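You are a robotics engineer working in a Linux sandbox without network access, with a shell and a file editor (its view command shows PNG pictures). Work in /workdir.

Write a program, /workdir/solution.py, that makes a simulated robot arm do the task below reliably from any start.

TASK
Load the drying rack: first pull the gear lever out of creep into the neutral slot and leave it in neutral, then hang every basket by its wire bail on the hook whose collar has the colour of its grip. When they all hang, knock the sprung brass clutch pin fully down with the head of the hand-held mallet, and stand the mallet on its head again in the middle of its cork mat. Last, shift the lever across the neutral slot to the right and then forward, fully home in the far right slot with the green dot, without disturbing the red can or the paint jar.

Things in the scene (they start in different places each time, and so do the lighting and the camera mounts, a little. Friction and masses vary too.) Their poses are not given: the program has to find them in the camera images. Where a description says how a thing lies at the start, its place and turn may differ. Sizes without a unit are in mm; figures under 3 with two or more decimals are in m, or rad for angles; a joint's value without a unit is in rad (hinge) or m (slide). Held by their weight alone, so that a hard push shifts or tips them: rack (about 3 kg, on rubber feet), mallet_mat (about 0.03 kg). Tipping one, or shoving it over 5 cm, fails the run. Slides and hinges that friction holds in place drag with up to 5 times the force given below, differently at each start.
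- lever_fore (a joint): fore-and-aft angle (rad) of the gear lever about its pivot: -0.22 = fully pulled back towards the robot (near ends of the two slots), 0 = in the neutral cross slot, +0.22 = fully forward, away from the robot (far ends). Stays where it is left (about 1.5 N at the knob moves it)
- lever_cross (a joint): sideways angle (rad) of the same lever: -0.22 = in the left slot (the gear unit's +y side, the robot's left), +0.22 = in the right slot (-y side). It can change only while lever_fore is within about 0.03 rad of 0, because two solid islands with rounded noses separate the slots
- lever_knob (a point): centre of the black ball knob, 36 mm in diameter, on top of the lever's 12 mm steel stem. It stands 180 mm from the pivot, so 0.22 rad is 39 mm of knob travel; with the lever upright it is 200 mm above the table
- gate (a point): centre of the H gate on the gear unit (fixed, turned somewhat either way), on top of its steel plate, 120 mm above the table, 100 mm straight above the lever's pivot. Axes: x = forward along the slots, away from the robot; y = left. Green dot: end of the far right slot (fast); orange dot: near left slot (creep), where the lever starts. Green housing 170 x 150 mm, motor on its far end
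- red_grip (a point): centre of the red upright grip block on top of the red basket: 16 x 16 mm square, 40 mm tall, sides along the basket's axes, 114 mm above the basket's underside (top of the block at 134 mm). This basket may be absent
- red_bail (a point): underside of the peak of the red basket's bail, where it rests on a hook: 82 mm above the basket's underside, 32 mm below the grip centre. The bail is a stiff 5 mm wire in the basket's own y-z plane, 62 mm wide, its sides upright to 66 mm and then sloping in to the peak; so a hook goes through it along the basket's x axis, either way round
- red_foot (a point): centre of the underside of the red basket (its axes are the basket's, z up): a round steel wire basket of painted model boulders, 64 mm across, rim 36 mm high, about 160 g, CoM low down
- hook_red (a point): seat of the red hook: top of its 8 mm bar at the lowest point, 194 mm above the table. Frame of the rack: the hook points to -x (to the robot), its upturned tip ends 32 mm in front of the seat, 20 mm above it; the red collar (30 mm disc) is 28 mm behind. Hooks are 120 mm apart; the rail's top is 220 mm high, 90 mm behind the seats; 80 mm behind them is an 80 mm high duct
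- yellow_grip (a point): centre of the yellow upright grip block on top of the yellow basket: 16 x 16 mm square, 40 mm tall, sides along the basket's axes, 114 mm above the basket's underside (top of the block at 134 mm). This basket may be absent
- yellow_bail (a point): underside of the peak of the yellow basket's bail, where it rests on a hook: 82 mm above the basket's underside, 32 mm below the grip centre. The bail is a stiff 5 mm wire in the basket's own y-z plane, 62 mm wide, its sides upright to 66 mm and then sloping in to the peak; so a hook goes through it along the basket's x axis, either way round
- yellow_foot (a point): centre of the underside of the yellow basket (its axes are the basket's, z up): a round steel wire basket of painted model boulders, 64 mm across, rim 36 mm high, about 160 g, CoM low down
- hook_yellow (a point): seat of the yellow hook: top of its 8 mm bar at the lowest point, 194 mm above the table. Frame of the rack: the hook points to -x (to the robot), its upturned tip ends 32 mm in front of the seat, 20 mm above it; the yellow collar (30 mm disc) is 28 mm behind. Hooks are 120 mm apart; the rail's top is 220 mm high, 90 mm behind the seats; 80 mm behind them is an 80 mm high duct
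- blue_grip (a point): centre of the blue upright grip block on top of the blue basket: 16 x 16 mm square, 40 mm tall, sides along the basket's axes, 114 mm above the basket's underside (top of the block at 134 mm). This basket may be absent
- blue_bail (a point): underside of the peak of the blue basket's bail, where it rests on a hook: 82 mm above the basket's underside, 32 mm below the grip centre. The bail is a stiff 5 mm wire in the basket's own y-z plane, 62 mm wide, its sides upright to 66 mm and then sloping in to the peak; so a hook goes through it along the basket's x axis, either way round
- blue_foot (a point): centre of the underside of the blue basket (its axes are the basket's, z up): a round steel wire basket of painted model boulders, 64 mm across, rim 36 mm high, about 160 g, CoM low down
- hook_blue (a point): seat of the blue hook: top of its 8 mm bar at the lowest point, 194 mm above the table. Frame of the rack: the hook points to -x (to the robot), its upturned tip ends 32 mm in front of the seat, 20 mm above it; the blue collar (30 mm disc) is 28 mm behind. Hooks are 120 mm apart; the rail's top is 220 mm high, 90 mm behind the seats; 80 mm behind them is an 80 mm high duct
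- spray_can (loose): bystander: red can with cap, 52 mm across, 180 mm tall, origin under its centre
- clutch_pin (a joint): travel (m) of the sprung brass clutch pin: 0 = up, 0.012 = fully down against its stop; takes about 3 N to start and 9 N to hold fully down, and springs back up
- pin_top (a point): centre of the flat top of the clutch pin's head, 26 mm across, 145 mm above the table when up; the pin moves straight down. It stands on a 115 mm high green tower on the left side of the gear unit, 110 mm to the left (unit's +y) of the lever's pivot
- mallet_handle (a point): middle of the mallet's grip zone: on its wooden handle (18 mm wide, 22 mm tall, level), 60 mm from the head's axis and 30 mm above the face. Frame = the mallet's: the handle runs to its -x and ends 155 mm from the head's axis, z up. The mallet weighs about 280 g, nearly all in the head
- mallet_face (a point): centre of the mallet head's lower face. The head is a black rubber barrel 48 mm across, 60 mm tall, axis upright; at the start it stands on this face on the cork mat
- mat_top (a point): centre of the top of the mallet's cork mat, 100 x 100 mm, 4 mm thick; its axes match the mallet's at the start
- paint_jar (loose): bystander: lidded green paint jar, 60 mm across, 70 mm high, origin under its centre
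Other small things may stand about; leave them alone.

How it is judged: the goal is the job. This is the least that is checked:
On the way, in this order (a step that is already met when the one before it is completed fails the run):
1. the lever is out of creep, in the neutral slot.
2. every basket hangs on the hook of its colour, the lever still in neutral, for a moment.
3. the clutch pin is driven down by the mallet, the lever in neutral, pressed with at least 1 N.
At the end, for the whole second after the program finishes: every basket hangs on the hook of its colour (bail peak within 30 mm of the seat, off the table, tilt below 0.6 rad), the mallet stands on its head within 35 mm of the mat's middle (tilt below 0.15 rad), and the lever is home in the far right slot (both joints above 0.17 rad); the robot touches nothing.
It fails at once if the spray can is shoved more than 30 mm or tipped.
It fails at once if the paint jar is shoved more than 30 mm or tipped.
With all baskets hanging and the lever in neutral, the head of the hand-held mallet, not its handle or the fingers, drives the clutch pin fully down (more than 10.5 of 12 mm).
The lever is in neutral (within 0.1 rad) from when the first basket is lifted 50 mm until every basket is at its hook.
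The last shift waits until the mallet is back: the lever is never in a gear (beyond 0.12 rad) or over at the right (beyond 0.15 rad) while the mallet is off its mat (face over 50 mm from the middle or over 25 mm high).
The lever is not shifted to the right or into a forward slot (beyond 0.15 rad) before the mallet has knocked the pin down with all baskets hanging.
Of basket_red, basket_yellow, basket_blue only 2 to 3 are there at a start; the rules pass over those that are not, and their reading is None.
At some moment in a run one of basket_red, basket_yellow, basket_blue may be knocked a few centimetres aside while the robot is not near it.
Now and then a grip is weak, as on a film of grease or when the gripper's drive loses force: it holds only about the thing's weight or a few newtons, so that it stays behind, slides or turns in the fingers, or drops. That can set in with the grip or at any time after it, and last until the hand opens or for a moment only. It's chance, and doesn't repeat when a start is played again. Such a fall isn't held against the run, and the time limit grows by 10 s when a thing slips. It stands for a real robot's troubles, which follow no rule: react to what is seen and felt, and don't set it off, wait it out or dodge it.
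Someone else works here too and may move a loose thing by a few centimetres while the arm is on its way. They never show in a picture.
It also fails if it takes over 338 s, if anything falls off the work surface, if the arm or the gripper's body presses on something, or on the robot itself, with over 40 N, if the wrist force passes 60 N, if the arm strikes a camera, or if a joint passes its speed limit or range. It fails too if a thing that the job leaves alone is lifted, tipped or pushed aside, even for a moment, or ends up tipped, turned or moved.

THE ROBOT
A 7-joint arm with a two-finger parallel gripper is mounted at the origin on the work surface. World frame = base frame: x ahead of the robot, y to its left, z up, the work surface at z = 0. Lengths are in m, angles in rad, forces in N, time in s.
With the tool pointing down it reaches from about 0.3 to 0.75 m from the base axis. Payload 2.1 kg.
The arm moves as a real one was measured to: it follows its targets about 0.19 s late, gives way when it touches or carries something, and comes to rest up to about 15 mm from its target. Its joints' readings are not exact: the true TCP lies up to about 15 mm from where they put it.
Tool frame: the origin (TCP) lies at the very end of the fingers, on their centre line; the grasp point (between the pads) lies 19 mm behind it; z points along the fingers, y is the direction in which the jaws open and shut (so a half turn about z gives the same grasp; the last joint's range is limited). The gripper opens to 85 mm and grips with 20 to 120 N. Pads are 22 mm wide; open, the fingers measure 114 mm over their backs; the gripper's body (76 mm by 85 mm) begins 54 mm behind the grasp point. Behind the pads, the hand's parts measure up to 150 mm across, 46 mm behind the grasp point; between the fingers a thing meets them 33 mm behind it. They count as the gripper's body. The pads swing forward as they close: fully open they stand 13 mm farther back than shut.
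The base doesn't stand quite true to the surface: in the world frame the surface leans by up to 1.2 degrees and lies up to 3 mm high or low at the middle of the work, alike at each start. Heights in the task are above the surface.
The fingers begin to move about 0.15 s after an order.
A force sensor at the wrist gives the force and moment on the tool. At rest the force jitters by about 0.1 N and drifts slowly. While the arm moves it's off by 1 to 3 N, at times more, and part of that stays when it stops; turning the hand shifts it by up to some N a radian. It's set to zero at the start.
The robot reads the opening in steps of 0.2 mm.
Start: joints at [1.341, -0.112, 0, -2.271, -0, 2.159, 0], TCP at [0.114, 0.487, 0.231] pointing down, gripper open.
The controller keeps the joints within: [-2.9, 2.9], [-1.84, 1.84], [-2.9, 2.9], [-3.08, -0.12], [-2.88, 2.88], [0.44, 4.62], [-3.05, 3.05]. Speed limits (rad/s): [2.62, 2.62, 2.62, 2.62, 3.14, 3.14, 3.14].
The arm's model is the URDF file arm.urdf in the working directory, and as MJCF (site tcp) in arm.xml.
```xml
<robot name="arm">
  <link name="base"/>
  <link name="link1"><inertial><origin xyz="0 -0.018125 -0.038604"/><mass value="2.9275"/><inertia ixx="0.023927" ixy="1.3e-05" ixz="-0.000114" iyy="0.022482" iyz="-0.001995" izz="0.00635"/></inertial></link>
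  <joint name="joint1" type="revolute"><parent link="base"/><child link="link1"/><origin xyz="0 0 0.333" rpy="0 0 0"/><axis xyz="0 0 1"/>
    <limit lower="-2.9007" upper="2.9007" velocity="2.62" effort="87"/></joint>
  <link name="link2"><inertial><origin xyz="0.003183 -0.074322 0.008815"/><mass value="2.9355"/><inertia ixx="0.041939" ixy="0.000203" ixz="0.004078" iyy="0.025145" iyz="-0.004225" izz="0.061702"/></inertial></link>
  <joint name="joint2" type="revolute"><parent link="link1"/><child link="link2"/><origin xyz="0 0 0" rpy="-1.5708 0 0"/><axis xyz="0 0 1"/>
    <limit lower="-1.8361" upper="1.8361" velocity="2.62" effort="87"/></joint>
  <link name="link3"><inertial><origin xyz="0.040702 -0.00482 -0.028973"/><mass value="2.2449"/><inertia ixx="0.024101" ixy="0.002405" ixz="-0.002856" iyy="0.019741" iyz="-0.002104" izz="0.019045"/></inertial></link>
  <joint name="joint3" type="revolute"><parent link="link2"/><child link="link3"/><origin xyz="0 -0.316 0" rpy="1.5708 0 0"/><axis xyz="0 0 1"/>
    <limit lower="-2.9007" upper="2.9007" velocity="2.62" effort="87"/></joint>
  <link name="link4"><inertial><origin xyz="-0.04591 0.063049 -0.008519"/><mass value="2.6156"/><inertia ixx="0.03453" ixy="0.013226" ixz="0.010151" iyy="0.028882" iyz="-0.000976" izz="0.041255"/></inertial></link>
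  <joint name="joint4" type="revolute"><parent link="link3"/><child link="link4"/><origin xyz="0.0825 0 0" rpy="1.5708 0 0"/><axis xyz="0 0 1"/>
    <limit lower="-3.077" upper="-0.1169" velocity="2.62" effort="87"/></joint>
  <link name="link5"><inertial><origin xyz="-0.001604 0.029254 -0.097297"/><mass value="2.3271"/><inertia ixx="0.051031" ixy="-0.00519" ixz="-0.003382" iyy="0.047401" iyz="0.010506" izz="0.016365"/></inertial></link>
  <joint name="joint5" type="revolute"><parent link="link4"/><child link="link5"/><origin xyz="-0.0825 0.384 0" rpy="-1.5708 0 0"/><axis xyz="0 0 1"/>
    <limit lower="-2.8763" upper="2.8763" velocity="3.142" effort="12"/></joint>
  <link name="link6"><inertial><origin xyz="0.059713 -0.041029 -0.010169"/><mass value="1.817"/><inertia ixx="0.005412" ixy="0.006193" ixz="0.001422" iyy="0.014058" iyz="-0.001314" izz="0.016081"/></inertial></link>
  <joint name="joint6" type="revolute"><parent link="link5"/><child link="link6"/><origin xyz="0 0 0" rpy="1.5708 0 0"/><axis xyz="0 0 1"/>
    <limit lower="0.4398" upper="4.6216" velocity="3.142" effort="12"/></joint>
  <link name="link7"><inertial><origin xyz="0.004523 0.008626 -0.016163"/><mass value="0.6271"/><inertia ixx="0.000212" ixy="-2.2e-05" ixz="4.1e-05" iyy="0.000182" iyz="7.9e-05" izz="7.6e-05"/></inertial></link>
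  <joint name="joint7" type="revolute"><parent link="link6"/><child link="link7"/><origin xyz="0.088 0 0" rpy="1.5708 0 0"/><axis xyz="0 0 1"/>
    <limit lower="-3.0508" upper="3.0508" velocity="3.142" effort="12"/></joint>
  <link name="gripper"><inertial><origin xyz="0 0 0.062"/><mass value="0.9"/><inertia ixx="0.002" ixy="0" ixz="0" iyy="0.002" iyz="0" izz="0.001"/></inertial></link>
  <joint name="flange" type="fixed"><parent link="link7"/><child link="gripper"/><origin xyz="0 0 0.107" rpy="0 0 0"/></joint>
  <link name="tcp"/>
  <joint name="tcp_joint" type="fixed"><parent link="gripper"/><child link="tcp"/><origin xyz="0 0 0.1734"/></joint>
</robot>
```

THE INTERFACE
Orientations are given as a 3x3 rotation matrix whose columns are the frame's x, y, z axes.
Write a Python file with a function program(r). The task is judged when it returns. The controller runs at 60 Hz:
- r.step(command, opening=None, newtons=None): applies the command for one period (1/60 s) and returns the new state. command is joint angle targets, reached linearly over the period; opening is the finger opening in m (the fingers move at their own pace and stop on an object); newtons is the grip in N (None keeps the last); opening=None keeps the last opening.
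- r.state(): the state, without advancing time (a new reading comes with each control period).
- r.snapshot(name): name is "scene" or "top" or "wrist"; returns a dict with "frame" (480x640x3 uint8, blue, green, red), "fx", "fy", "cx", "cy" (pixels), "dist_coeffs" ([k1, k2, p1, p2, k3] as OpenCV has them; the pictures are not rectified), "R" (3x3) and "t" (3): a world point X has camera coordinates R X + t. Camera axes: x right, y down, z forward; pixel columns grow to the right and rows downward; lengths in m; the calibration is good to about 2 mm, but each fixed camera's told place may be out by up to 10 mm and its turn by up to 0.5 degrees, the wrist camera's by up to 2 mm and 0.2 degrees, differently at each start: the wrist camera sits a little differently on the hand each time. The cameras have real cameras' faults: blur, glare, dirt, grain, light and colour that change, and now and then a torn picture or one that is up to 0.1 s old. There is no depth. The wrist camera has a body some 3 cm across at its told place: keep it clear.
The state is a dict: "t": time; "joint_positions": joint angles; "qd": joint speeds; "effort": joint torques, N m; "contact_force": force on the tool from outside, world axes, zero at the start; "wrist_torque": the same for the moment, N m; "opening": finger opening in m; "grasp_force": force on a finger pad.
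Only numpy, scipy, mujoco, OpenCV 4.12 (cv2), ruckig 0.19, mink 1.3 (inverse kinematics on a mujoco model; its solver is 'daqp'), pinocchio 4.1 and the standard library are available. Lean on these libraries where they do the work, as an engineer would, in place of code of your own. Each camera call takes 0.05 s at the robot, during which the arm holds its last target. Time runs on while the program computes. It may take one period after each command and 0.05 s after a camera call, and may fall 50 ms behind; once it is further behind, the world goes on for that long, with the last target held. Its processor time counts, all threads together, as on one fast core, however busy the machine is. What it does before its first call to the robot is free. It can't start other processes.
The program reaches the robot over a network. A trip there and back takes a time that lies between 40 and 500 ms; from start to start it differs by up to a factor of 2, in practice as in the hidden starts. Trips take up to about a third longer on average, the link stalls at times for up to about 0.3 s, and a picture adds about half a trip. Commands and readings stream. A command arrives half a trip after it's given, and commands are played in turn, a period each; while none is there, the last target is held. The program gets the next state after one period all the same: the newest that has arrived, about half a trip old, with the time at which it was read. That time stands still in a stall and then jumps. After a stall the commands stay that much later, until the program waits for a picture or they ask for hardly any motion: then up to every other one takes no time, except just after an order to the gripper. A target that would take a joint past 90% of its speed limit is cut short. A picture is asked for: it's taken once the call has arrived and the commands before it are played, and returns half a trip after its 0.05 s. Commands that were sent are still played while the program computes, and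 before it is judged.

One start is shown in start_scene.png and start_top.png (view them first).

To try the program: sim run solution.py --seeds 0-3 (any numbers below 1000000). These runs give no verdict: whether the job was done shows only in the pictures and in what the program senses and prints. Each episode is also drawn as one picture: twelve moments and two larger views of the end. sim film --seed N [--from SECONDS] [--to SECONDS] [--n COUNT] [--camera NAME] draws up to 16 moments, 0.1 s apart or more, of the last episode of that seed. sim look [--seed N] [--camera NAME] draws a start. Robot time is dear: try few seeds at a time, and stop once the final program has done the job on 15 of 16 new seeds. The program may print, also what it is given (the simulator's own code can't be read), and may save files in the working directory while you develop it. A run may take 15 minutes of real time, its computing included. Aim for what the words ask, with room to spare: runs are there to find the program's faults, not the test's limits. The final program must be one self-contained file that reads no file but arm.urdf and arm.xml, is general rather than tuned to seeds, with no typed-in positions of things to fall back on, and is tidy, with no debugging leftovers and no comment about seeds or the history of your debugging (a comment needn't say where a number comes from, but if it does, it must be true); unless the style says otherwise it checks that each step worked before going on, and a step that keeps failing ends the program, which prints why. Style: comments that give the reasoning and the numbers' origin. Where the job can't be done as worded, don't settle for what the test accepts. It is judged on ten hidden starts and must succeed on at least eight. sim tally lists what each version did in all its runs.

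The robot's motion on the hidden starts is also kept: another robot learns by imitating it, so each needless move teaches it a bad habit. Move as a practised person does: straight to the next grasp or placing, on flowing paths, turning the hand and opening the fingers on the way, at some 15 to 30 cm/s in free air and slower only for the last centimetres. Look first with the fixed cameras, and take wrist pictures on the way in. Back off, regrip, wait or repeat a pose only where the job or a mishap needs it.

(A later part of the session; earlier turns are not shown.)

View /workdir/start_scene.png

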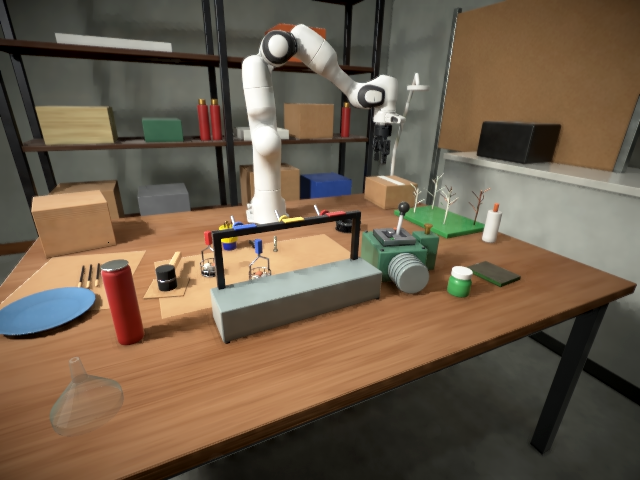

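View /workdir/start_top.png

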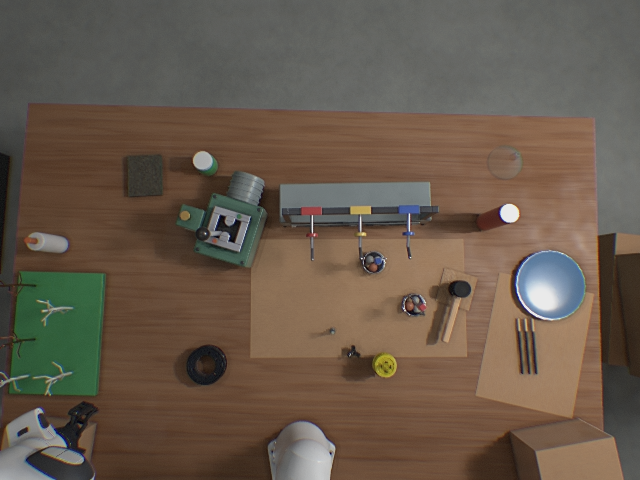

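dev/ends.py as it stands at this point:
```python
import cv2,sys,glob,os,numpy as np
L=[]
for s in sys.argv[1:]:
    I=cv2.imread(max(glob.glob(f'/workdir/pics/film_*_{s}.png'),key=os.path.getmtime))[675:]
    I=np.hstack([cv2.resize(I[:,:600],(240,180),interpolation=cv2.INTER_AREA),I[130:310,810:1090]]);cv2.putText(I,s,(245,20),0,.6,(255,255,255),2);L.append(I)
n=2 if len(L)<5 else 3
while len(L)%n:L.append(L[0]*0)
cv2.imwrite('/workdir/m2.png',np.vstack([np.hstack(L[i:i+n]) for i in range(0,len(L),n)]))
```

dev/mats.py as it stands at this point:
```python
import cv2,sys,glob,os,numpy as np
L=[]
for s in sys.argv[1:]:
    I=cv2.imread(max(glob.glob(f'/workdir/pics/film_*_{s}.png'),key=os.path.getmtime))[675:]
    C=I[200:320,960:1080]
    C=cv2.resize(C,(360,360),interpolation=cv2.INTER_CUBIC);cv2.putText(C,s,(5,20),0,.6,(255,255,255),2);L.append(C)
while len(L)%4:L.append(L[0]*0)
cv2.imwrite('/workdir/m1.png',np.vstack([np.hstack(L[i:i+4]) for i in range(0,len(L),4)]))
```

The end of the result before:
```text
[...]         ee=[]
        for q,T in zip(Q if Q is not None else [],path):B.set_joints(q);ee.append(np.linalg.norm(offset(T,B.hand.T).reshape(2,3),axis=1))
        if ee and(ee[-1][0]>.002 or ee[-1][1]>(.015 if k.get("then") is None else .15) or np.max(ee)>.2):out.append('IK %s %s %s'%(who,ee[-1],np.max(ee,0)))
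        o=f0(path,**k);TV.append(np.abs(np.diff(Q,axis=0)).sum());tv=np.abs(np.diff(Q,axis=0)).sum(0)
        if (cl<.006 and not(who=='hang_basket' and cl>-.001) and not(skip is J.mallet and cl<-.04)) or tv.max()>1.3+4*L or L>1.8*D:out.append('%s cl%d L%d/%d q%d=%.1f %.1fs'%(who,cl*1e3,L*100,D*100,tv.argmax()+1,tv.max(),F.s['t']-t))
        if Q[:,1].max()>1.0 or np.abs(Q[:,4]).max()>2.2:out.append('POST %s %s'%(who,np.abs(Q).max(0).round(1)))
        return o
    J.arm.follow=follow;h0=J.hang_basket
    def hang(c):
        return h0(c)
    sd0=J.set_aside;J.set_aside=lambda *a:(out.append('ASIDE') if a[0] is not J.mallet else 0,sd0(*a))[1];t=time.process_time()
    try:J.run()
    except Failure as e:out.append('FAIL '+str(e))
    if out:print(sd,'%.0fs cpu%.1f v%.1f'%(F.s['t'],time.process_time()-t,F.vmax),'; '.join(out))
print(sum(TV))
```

```bash
cd /workdir && export OMP_NUM_THREADS=1 && cat src/*.py > solution.py && md5sum solution.py && awk 'length>125' solution.py; for s in 400-403 404-407; do sim run solution.py --seeds $s 2>&1 | sed 's/(forces smoothed.*limit)//' | grep -v -e drawn -e printed:; done; python dev/ends.py $(seq 400 407); python dev/mats.py $(seq 400 407); sim tally | tail -1
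```

View /workdir/m2.png

View /workdir/m1.png

```text
fd63f8c1658c8a44047ad9a13659b50b  solution.py
seed 400: ran (59.7 s, 3.66 s of it while the program computed)
  peaks : {'wrist_N': 15.79, 'joint_speed': 0.44}; upsets: ['basket_yellow knocked at 46.8 s']
    Done: the baskets hang, the pin was knocked down, the mallet is on its mat and the lever is home.
seed 401: ran (72.63 s, 4.53 s of it while the program computed)
  peaks : {'wrist_N': 14.37, 'joint_speed': 0.45}; upsets: ['basket_red was moved 19 mm at 32.2 s']
    Done: the baskets hang, the pin was knocked down, the mallet is on its mat and the lever is home.
seed 402: ran (58.91 s, 3.67 s of it while the program computed)
  peaks : {'wrist_N': 22.09, 'joint_speed': 0.44}; upsets: ['rack was moved 20 mm at 11.6 s']
    Done: the baskets hang, the pin was knocked down, the mallet is on its mat and the lever is home.
seed 403: ran (69.6 s, 4.62 s of it while the program computed)
  peaks : {'wrist_N': 16.25, 'joint_speed': 0.45}; upsets: ['basket_red knocked at 6.5 s', 'basket_red was moved 28 mm at 7.4 s']
    Done: the baskets hang, the pin was knocked down, the mallet is on its mat and the lever is home.
4 run
seed 404: ran (75.78 s, 4.82 s of it while the program computed)
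  peaks : {'wrist_N': 20.17, 'joint_speed': 0.45}; upsets: ['basket_red was moved 27 mm at 25.0 s', 'basket_yellow knocked at 50.0 s']
    Done: the baskets hang, the pin was knocked down, the mallet is on its mat and the lever is home.
seed 405: ran (68.17 s, 4.0 s of it while the program computed)
  peaks : {'wrist_N': 21.96, 'joint_speed': 0.45}; upsets: ['basket_blue knocked at 47.8 s']
    Done: the baskets hang, the pin was knocked down, the mallet is on its mat and the lever is home.
seed 406: ran (74.79 s, 4.71 s of it while the program computed)
  peaks : {'wrist_N': 17.76, 'joint_speed': 0.46}; upsets: ['basket_blue knocked at 28.0 s']
    Done: the baskets hang, the pin was knocked down, the mallet is on its mat and the lever is home.
seed 407: ran (71.2 s, 4.25 s of it while the program computed)
  peaks : {'wrist_N': 19.28, 'joint_speed': 0.43}; upsets: ['basket_yellow knocked at 40.9 s']
    Done: the baskets hang, the pin was knocked down, the mallet is on its mat and the lever is home.
4 run
version 27, solution.py as it stands: 8 runs, on seeds 400-407; peak wrist force 22 N, highest fall 1 mm, largest shift of a thing to be left alone 0 mm
```

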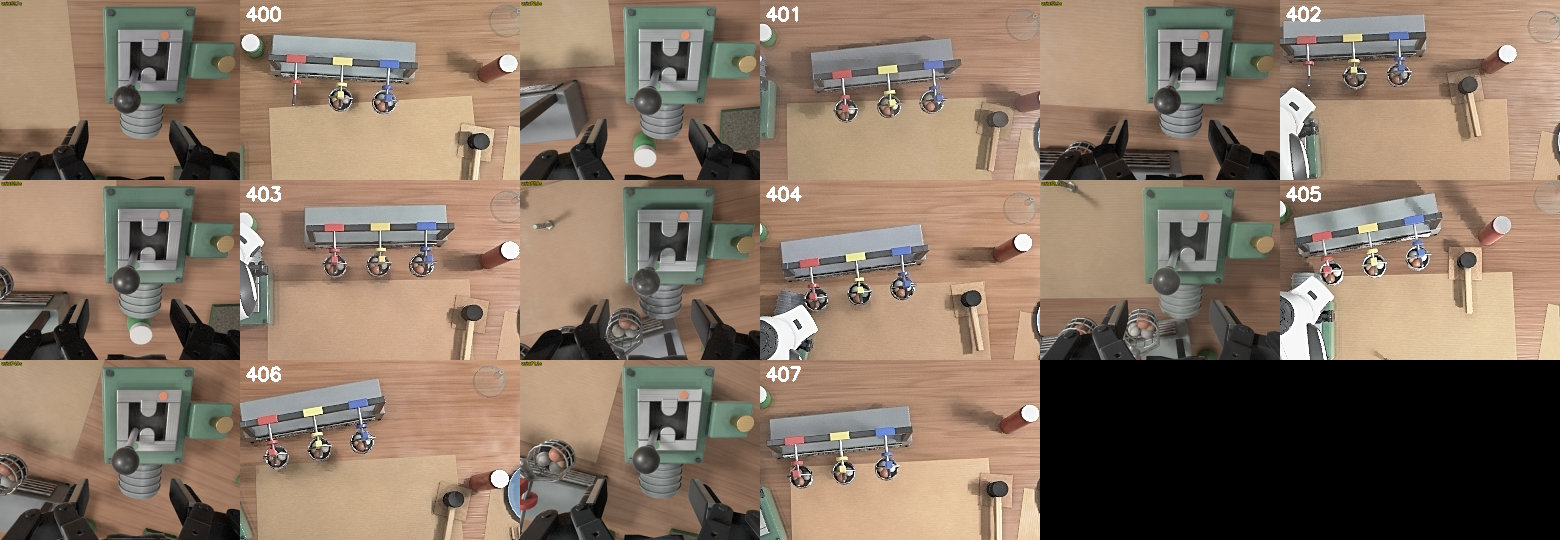

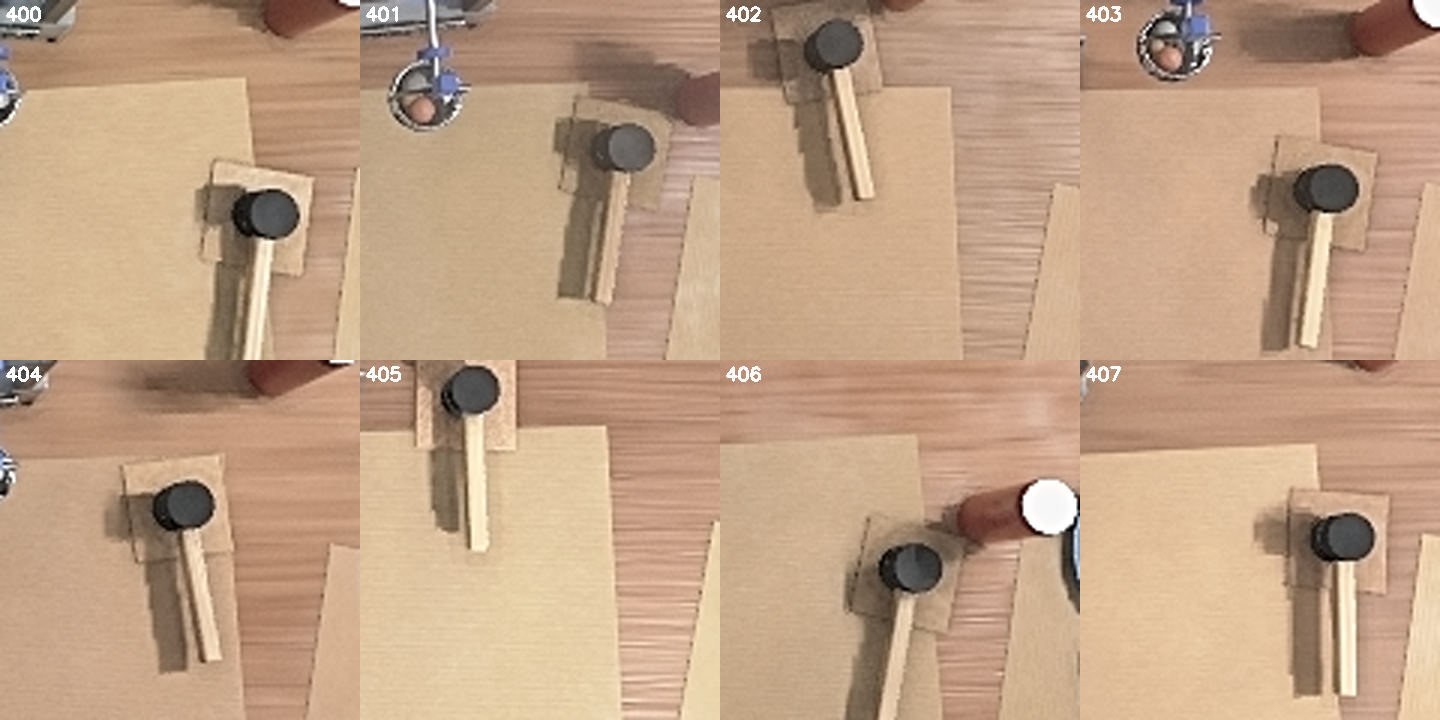

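```bash
cd /workdir && export OMP_NUM_THREADS=1 && for s in 408-411 412-415; do sim run solution.py --seeds $s 2>&1 | sed 's/(forces smoothed.*limit)//' | grep -v -e drawn -e printed:; done; python dev/ends.py $(seq 408 415); python dev/mats.py $(seq 408 415); sim tally | tail -1; md5sum solution.py
```

View /workdir/m2.png

View /workdir/m1.png

```text
seed 408: ran (67.73 s, 3.36 s of it while the program computed)
  peaks : {'wrist_N': 14.33, 'joint_speed': 0.45}; upsets: ['basket_red was moved 26 mm at 13.7 s', 'basket_red knocked at 36.0 s']
    Done: the baskets hang, the pin was knocked down, the mallet is on its mat and the lever is home.
seed 409: ran (74.29 s, 5.14 s of it while the program computed)
  peaks : {'wrist_N': 16.27, 'joint_speed': 0.45}
    Done: the baskets hang, the pin was knocked down, the mallet is on its mat and the lever is home.
seed 410: ran (74.98 s, 4.01 s of it while the program computed)
  peaks : {'wrist_N': 15.11, 'joint_speed': 0.44}; upsets: ['basket_red knocked at 47.6 s']
    Done: the baskets hang, the pin was knocked down, the mallet is on its mat and the lever is home.
seed 411: ran (63.13 s, 3.48 s of it while the program computed)
  peaks : {'wrist_N': 15.89, 'joint_speed': 0.44}; upsets: ['basket_yellow knocked at 12.4 s']
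    Done: the baskets hang, the pin was knocked down, the mallet is on its mat and the lever is home.
4 run
seed 412: ran (79.98 s, 4.92 s of it while the program computed)
  peaks : {'wrist_N': 16.98, 'joint_speed': 0.45}; upsets: ['basket_blue knocked at 11.8 s']
    26.7 s: the yellow basket stayed behind
    Done: the baskets hang, the pin was knocked down, the mallet is on its mat and the lever is home.
seed 413: ran (73.8 s, 5.32 s of it while the program computed)
  peaks : {'wrist_N': 14.27, 'joint_speed': 0.45}; upsets: ['basket_red was moved 29 mm at 10.6 s']
    Done: the baskets hang, the pin was knocked down, the mallet is on its mat and the lever is home.
seed 414: ran (62.94 s, 3.61 s of it while the program computed)
  peaks : {'wrist_N': 14.36, 'joint_speed': 0.4}; upsets: ['basket_red knocked at 32.8 s']
    Done: the baskets hang, the pin was knocked down, the mallet is on its mat and the lever is home.
seed 415: ran (77.38 s, 4.87 s of it while the program computed)
  peaks : {'wrist_N': 14.06, 'joint_speed': 0.46}; upsets: ['basket_blue knocked at 24.3 s']
    Done: the baskets hang, the pin was knocked down, the mallet is on its mat and the lever is home.
4 run
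version 27, solution.py as it stands: 16 runs, on seeds 400-415; peak wrist force 22 N, highest fall 1 mm, largest shift of a thing to be left alone 0 mm
fd63f8c1658c8a44047ad9a13659b50b  solution.py
```

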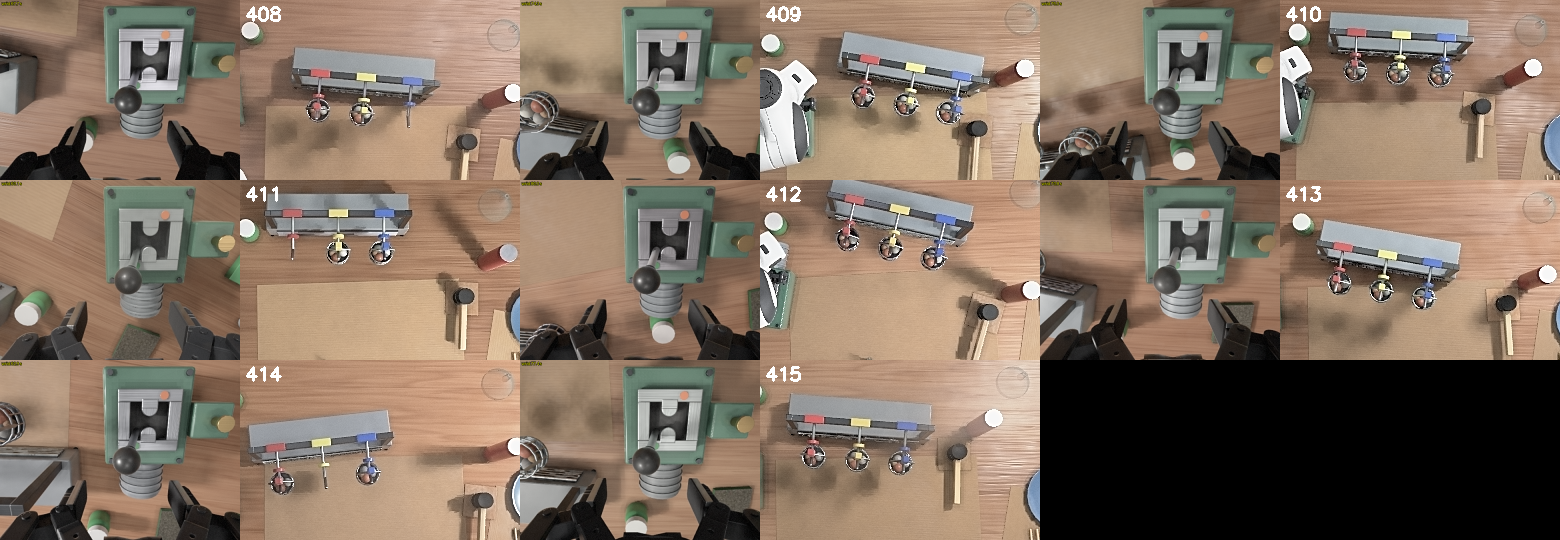

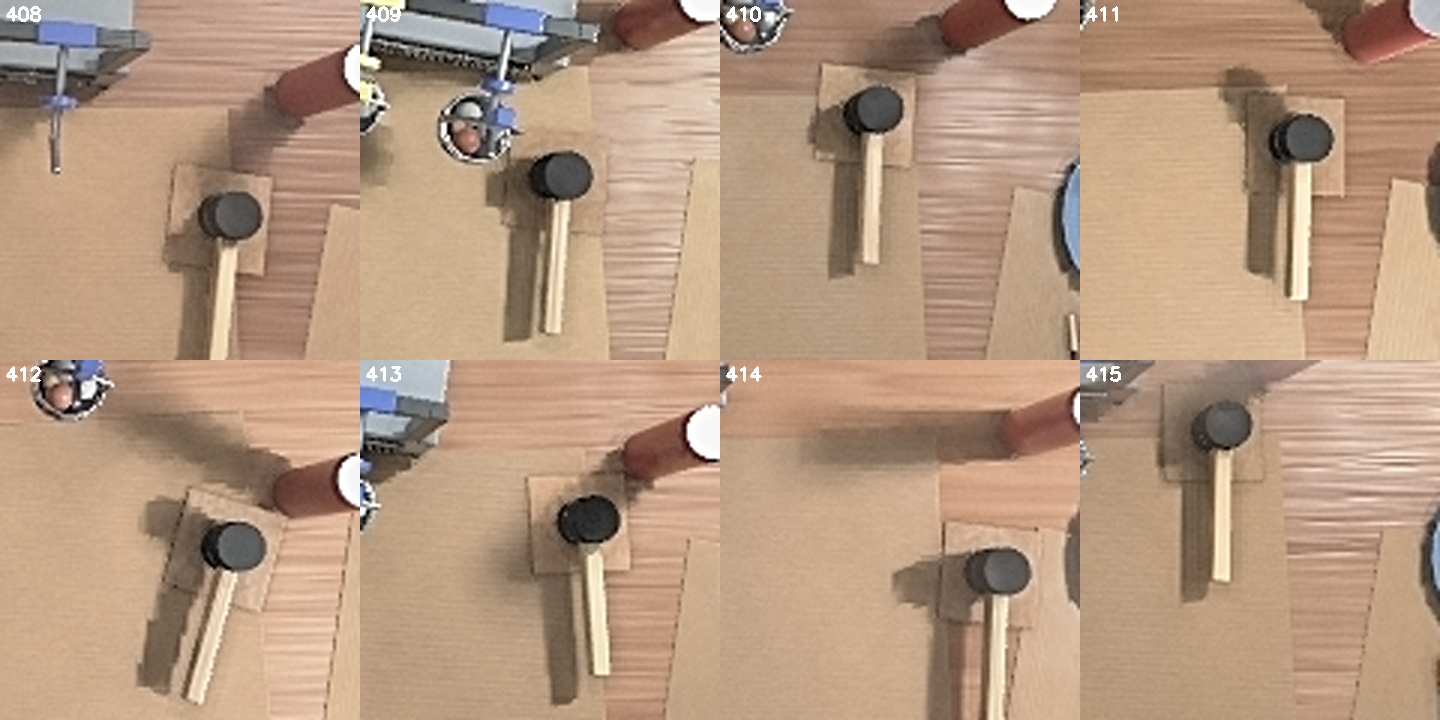

